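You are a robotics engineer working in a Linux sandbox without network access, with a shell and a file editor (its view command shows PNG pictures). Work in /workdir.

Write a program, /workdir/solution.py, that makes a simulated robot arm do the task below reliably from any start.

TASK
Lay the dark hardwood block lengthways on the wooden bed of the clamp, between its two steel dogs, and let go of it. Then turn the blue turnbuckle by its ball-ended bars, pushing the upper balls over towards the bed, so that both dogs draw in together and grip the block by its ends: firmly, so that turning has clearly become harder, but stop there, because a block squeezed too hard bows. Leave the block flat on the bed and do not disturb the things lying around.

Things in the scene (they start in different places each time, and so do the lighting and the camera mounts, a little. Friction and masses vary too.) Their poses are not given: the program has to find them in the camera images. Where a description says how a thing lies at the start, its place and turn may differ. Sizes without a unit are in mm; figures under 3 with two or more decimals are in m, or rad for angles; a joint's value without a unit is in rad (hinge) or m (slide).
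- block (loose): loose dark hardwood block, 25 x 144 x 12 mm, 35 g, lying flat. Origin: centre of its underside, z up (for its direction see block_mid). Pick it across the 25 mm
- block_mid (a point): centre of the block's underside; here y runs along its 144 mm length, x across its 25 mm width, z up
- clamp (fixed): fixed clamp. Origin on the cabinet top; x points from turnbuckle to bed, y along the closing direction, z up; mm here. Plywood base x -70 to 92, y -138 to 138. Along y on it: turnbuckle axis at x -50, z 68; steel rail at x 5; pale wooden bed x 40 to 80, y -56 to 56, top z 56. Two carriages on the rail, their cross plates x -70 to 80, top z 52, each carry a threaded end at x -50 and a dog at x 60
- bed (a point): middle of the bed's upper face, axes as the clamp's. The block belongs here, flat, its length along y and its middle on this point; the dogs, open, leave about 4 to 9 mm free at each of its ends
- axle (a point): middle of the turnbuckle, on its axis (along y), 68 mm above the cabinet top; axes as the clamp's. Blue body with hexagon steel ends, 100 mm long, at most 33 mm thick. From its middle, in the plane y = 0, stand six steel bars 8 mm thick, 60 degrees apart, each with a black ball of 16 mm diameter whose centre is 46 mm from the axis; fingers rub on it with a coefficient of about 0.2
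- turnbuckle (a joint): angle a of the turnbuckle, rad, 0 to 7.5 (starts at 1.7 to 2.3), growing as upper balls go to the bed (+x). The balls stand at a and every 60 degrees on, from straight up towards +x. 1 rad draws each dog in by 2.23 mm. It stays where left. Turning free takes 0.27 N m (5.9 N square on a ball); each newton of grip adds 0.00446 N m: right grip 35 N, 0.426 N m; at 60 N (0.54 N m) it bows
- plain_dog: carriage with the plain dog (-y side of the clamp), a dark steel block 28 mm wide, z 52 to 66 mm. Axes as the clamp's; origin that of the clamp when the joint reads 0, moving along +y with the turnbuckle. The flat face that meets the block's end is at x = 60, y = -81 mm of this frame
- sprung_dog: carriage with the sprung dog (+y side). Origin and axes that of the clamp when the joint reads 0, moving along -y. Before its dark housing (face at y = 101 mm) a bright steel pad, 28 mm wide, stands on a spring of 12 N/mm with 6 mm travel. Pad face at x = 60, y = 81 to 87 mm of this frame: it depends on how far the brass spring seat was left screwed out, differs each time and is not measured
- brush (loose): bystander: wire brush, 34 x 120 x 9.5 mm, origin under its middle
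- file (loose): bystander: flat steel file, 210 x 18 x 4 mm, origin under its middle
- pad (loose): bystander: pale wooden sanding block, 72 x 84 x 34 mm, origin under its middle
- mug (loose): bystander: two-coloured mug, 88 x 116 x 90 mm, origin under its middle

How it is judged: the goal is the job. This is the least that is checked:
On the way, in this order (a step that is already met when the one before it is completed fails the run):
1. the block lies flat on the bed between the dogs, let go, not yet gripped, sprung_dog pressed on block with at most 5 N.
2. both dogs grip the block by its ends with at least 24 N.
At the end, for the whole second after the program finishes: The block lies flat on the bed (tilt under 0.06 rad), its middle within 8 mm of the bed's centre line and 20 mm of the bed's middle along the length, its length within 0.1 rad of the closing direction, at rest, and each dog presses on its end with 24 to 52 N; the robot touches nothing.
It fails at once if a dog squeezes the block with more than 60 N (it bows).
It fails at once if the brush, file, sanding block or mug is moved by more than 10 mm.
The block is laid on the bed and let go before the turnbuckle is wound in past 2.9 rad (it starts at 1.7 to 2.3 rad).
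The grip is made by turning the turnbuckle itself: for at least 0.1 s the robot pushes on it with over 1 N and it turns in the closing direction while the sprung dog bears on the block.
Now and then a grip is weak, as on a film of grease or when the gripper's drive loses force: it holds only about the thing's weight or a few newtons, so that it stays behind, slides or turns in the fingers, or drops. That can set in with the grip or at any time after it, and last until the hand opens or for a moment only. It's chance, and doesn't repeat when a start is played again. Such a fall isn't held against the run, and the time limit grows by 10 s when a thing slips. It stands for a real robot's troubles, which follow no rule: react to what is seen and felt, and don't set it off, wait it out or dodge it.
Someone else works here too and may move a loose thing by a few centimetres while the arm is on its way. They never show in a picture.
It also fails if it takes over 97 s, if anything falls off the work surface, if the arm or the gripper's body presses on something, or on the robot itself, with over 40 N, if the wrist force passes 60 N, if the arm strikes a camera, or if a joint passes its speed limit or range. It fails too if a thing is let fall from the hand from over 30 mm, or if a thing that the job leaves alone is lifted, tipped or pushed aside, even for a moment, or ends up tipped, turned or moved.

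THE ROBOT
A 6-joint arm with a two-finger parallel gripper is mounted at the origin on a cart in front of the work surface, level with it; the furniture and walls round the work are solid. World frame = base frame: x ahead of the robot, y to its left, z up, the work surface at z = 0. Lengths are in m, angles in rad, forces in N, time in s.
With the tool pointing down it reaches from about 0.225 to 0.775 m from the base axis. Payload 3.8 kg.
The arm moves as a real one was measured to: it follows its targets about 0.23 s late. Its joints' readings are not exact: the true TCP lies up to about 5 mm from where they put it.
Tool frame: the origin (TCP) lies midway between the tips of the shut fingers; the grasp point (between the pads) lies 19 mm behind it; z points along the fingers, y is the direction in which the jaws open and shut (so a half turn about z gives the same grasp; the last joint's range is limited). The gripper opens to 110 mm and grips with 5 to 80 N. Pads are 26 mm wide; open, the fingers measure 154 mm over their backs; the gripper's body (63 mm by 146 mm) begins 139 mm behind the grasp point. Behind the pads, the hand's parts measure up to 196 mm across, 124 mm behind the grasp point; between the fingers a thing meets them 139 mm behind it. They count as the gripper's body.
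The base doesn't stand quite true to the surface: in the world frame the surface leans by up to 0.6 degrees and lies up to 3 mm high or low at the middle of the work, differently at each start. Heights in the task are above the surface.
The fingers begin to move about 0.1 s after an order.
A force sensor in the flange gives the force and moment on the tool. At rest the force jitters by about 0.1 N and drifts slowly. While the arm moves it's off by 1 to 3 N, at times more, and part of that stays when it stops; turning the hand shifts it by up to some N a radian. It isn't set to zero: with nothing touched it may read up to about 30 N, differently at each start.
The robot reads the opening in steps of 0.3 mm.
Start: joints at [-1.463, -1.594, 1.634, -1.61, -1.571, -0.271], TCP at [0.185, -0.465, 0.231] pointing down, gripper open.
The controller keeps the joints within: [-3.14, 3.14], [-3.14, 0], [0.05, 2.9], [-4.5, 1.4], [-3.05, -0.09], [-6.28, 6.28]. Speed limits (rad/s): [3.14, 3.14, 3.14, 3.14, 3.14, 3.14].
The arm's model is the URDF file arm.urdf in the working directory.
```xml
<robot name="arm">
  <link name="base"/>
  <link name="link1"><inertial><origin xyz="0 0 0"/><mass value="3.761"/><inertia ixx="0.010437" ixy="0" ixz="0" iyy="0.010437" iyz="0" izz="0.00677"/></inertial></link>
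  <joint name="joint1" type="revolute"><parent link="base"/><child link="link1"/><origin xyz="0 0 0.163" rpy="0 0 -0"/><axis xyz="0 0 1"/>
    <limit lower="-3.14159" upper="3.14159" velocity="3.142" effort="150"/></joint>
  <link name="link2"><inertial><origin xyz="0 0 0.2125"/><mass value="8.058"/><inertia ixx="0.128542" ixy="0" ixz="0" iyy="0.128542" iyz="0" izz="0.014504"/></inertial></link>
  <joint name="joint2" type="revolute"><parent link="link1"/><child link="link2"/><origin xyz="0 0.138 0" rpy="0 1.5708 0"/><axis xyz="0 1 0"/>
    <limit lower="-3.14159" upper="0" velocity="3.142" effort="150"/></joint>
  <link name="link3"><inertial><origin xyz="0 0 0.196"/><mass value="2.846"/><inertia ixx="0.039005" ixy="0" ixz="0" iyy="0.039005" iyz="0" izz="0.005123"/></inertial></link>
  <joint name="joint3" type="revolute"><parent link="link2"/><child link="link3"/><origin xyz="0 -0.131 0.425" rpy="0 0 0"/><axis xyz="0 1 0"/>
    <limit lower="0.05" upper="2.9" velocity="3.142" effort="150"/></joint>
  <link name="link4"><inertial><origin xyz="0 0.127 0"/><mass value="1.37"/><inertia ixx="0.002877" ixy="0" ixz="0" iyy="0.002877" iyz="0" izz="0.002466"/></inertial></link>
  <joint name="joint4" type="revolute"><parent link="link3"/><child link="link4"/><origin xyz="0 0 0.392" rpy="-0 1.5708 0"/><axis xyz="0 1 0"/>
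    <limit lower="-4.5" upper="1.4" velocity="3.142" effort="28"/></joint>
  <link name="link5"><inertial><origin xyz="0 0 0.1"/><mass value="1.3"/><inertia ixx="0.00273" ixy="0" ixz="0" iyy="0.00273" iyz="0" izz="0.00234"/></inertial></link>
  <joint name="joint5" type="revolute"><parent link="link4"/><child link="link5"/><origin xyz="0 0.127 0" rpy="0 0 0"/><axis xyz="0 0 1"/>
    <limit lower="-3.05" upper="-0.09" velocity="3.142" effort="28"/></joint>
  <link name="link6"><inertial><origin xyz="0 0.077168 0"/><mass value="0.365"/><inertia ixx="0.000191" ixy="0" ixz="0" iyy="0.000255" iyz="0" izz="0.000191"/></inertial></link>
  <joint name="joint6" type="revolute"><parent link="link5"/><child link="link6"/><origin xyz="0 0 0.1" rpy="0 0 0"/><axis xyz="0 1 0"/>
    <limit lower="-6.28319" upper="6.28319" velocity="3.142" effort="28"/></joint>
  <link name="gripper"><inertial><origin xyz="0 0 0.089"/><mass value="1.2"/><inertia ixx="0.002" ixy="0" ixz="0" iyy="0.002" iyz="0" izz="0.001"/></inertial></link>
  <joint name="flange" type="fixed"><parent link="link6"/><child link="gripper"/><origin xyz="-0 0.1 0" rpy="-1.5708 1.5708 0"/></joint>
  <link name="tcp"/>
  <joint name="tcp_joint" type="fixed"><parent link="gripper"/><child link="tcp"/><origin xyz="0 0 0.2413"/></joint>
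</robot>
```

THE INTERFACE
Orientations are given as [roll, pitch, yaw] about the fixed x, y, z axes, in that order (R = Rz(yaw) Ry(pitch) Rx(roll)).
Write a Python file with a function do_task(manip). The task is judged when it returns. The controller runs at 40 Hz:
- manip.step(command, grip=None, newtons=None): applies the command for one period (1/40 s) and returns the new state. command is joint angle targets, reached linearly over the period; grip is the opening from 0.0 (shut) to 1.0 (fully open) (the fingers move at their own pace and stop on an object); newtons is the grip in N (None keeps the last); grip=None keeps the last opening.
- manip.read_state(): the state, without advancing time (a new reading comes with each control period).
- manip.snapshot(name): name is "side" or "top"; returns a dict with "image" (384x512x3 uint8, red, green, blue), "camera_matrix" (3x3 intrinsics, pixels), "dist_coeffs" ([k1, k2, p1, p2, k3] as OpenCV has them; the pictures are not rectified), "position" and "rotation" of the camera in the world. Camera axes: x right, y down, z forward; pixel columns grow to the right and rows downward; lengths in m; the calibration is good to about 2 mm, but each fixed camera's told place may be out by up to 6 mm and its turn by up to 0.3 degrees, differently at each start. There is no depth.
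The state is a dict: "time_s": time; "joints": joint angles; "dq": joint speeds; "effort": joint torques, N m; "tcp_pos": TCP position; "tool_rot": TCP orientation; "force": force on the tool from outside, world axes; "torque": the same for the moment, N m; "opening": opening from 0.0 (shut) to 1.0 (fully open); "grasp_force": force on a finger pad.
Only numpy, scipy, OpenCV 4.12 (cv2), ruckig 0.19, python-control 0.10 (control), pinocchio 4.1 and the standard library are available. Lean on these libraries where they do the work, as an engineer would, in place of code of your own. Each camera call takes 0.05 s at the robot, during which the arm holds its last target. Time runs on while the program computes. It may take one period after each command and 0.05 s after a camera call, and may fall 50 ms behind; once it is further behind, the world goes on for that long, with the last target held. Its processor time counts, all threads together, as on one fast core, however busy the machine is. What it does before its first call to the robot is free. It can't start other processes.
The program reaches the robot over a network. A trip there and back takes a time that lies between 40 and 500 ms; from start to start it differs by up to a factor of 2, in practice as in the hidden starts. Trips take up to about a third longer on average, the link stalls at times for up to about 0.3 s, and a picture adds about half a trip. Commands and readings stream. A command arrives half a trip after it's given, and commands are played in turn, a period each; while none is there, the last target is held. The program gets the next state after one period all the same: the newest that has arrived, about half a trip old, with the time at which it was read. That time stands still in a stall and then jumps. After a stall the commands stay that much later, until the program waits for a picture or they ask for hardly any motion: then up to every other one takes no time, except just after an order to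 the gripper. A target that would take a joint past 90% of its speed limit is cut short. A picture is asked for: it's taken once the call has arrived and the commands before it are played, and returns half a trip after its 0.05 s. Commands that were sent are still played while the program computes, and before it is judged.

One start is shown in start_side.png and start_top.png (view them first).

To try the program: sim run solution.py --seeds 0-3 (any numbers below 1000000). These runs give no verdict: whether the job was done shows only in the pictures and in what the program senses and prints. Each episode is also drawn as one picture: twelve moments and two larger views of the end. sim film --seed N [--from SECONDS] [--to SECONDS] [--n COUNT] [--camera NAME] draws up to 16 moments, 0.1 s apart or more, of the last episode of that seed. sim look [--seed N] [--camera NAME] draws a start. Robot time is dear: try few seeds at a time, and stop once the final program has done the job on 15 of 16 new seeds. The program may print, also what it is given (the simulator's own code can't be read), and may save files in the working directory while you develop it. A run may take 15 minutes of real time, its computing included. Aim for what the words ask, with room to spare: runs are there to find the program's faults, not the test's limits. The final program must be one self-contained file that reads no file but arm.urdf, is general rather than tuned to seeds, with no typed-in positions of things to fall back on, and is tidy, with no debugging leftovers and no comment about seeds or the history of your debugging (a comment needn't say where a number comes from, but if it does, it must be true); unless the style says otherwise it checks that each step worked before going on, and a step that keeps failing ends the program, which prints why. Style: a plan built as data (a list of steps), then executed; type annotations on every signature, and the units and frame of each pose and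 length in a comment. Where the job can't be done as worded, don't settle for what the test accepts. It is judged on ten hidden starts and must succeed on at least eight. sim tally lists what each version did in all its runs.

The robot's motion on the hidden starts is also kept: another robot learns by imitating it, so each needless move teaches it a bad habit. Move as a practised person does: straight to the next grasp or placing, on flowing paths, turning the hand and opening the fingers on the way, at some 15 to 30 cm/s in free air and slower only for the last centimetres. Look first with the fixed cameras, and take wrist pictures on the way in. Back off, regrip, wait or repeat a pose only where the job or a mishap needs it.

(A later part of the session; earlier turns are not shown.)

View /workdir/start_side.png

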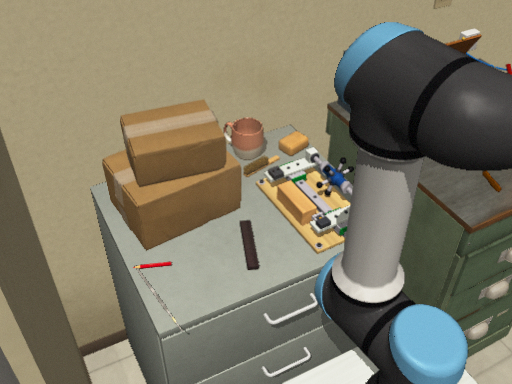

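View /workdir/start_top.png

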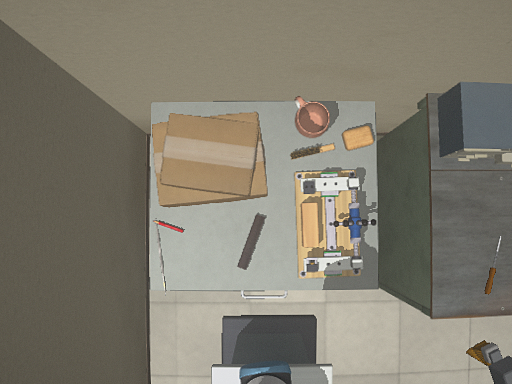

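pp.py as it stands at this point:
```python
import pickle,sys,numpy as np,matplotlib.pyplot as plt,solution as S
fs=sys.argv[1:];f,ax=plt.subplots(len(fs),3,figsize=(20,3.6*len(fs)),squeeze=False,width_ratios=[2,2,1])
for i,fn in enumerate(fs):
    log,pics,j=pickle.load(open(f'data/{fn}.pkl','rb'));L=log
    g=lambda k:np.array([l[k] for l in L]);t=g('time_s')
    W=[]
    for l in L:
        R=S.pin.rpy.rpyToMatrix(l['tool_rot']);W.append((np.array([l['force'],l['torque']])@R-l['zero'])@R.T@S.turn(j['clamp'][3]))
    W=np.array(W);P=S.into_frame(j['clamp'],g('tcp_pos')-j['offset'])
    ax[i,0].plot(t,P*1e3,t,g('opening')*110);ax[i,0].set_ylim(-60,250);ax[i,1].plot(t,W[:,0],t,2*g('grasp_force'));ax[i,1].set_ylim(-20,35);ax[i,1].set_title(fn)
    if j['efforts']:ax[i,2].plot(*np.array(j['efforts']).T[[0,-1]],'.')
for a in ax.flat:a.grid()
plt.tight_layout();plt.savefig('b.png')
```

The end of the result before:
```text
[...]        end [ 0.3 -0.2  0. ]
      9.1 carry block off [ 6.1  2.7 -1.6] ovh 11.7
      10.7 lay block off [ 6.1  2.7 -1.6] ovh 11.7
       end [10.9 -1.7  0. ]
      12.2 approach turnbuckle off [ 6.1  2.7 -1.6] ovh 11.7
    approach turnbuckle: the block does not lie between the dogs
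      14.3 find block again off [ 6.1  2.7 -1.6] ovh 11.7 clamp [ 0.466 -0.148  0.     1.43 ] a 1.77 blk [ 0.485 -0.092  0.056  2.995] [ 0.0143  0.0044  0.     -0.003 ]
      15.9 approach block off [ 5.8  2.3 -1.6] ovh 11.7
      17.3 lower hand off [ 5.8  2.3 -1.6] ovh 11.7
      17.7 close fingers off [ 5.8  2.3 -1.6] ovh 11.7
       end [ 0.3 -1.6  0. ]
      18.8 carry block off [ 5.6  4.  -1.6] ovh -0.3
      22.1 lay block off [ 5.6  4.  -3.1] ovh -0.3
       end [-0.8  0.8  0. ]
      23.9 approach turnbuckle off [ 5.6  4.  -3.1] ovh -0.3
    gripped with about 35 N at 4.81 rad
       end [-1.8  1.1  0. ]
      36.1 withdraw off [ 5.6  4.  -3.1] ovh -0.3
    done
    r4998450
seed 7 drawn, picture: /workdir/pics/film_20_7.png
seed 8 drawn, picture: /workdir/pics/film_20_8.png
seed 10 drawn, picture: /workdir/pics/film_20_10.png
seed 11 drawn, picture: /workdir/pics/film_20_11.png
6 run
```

```bash
cd /workdir; cat > z4.py <<'E'
import pickle,numpy as np,matplotlib.pyplot as plt,solution as S
f,ax=plt.subplots(2,4,figsize=(20,12))
for i,(fn,k) in enumerate([('r5220799',0),('r5225407',0),('r5112958',0),('r5264639',3)]):
    p=pickle.load(open(f'data/{fn}.pkl','rb'))[1][k][2];v=S.View(p)
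    sl=np.s_[150:300,270:390] if i<3 else np.s_[170:300,180:300]
    ax[0,i].imshow(p['image'][sl]);ax[1,i].imshow((((v.blue > 1.8 * v.red + 10) & (v.blue > 1.3 * v.green)) if i<3 else v.hardwood())[sl])
plt.tight_layout();plt.savefig('a.png')
E
python z4.py
```

View /workdir/a.png

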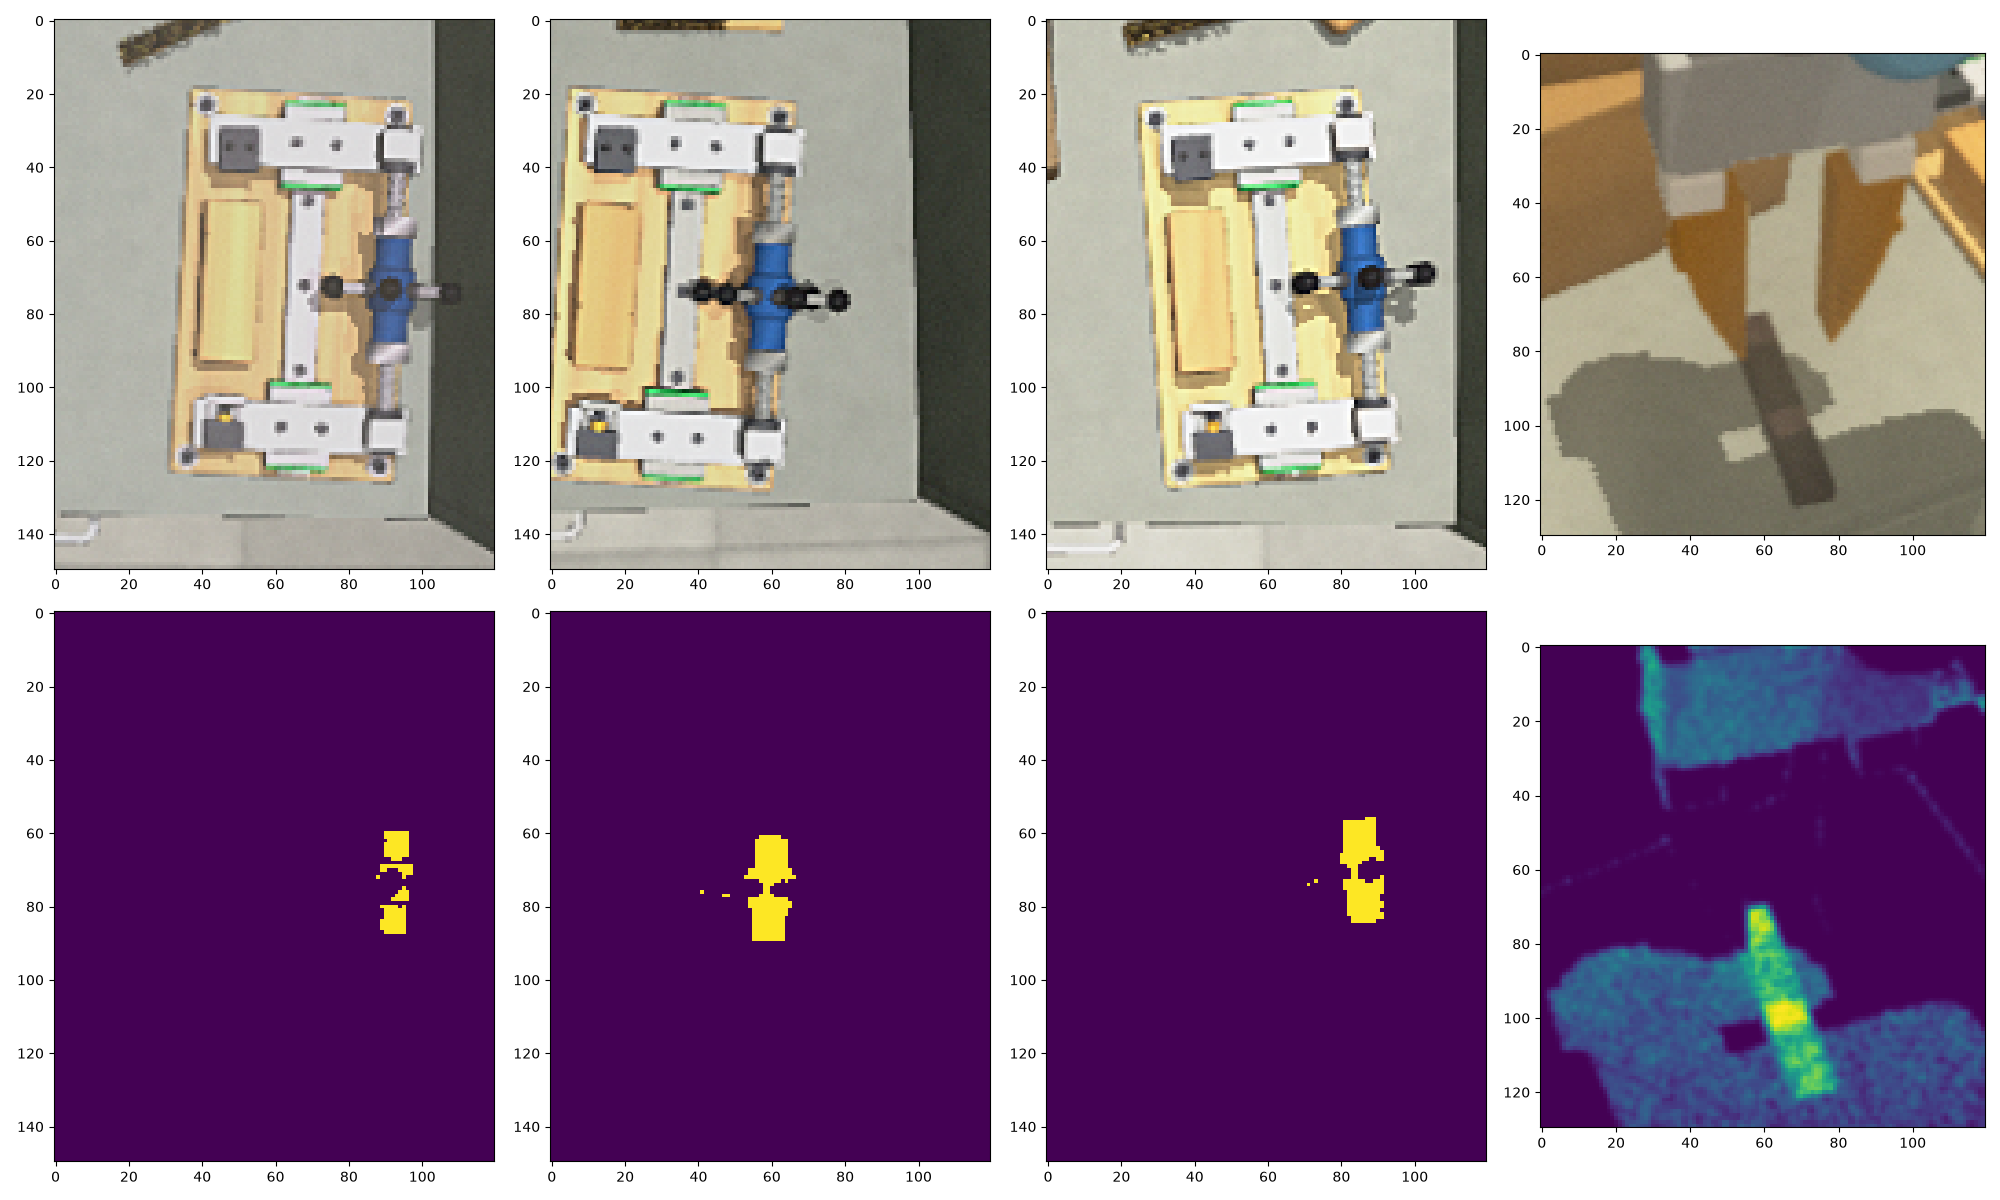

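```bash
cd /workdir; mkdir -p looks; for s in 6 10 $(seq 100 145); do for c in top side; do f=$(sim look --seed $s --camera $c | sed 's/picture: //'); mv $f looks/${c}_$s.png; done; done
cat > z5.py <<'E'
import cv2,glob,numpy as np,pickle
for c in('top','side'):
  T=[]
  for f in sorted(glob.glob(f'looks/{c}_*')):
    I=cv2.imread(f)[...,::-1];B=cv2.blur(I,(3,3)).reshape(-1,3)
    if len(T)<25:print(f,I.shape,np.percentile(B,.05,axis=0),np.median(I[215:250,195:285].reshape(-1,3),0) if c=='top' else np.median(I[220:260,200:260].reshape(-1,3),0))
    T.append(I[140:300,170:400])
  cv2.imwrite('a.png' if c=='top' else 'b.png',np.vstack([np.hstack(T[i:i+8]) for i in range(0,48,8)])[...,::-1])
for fn in('r5220799','r5264639'):
  for k in(0,1):
    I=pickle.load(open(f'data/{fn}.pkl','rb'))[1][k][2]['image'];print(np.percentile(cv2.blur(I,(3,3)).reshape(-1,3),.05,axis=0))
E
python z5.py; python -c "
import cv2,numpy as np
for f in ['top_6','side_6','top_10','side_10']:print(np.percentile(cv2.blur(cv2.imread('looks/'+f+'.png')[...,::-1],(3,3)).reshape(-1,3),.05,axis=0))"
```

View /workdir/a.png

View /workdir/b.png

```text
looks/top_10.png (384, 512, 3) [53.     51.     23.3035] [176. 172. 157.]
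looks/top_100.png (384, 512, 3) [59. 59. 47.] [200. 196. 176.]
looks/top_101.png (384, 512, 3) [38. 37. 22.] [198. 197. 185.]
looks/top_102.png (384, 512, 3) [60. 57. 35.] [165. 167. 158.]
looks/top_103.png (384, 512, 3) [37. 38. 25.] [205. 210. 198.]
looks/top_104.png (384, 512, 3) [40. 41. 24.] [169. 172. 161.]
looks/top_105.png (384, 512, 3) [40. 39. 20.] [198. 201. 187.]
looks/top_106.png (384, 512, 3) [34. 37. 21.] [164. 166. 155.]
looks/top_107.png (384, 512, 3) [32. 33. 21.] [178. 179. 167.]
looks/top_108.png (384, 512, 3) [34. 34. 23.] [162. 166. 154.]
looks/top_109.png (384, 512, 3) [36. 37. 22.] [175. 178. 167.]
looks/top_110.png (384, 512, 3) [36. 37. 25.] [153. 154. 139.]
looks/top_111.png (384, 512, 3) [35. 37. 22.] [155. 152. 134.]
looks/top_112.png (384, 512, 3) [36. 36. 22.] [160. 158. 146.]
looks/top_113.png (384, 512, 3) [44. 47. 41.] [179. 182. 173.]
looks/top_114.png (384, 512, 3) [38. 37. 21.] [202. 200. 184.]
looks/top_115.png (384, 512, 3) [37. 38. 24.] [195. 198. 186.]
looks/top_116.png (384, 512, 3) [54. 56. 24.] [203. 201. 181.]
looks/top_117.png (384, 512, 3) [33. 34. 24.] [167. 169. 157.]
looks/top_118.png (384, 512, 3) [32. 32. 19.] [168. 168. 158.]
looks/top_119.png (384, 512, 3) [39. 41. 26.] [178. 183. 175.]
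looks/top_120.png (384, 512, 3) [38.     36.     22.3035] [204. 208. 196.]
looks/top_121.png (384, 512, 3) [51. 49. 41.] [156. 159. 150.]
looks/top_122.png (384, 512, 3) [46. 44. 26.] [165. 164. 150.]
looks/top_123.png (384, 512, 3) [32. 32. 26.] [170. 169. 154.]
looks/side_10.png (384, 512, 3) [19. 18. 16.] [185. 180. 152.]
looks/side_100.png (384, 512, 3) [9. 9. 8.] [238. 235. 215.]
looks/side_101.png (384, 512, 3) [8. 8. 7.] [229. 229. 212.]
looks/side_102.png (384, 512, 3) [20. 19. 19.] [199. 200. 183.]
looks/side_103.png (384, 512, 3) [9. 9. 9.] [230. 232. 225.]
looks/side_104.png (384, 512, 3) [12. 12. 13.] [200. 203. 187.]
looks/side_105.png (384, 512, 3) [8. 7. 8.] [228. 229. 212.]
looks/side_106.png (384, 512, 3) [7.     6.     5.3035] [163. 164. 147.]
looks/side_107.png (384, 512, 3) [8. 7. 8.] [217. 217. 198.]
looks/side_108.png (384, 512, 3) [10. 10. 10.] [204. 205. 189.]
looks/side_109.png (384, 512, 3) [10. 10.  9.] [226. 226. 208.]
looks/side_110.png (384, 512, 3) [12. 12. 10.] [168. 165. 146.]
looks/side_111.png (384, 512, 3) [7. 6. 6.] [149. 142. 116.]
looks/side_112.png (384, 512, 3) [11. 10.  9.] [210. 207. 184.]
looks/side_113.png (384, 512, 3) [8. 8. 8.] [217. 222. 207.]
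looks/side_114.png (384, 512, 3) [8. 8. 7.] [231. 231. 213.]
looks/side_115.png (384, 512, 3) [13. 13. 11.] [198. 200. 182.]
looks/side_116.png (384, 512, 3) [8. 8. 8.] [214. 214. 192.]
looks/side_117.png (384, 512, 3) [14. 13. 13.] [163. 161. 144.]
looks/side_118.png (384, 512, 3) [7. 7. 7.] [204. 207. 189.]
looks/side_119.png (384, 512, 3) [10. 10. 10.] [224. 227. 213.]
looks/side_120.png (384, 512, 3) [8. 7. 7.] [219. 222. 205.]
looks/side_121.png (384, 512, 3) [9. 9. 9.] [167. 169. 154.]
looks/side_122.png (384, 512, 3) [8. 7. 7.] [202. 199. 176.]
looks/side_123.png (384, 512, 3) [8.3035 9.     9.    ] [170. 170. 154.]
[42. 43. 33.]
[7. 6. 7.]
[53. 51. 23.]
[18.     18.     15.3035]
[42. 43. 33.]
[6. 6. 7.]
[53.     51.     23.3035]
[19. 18. 16.]
```

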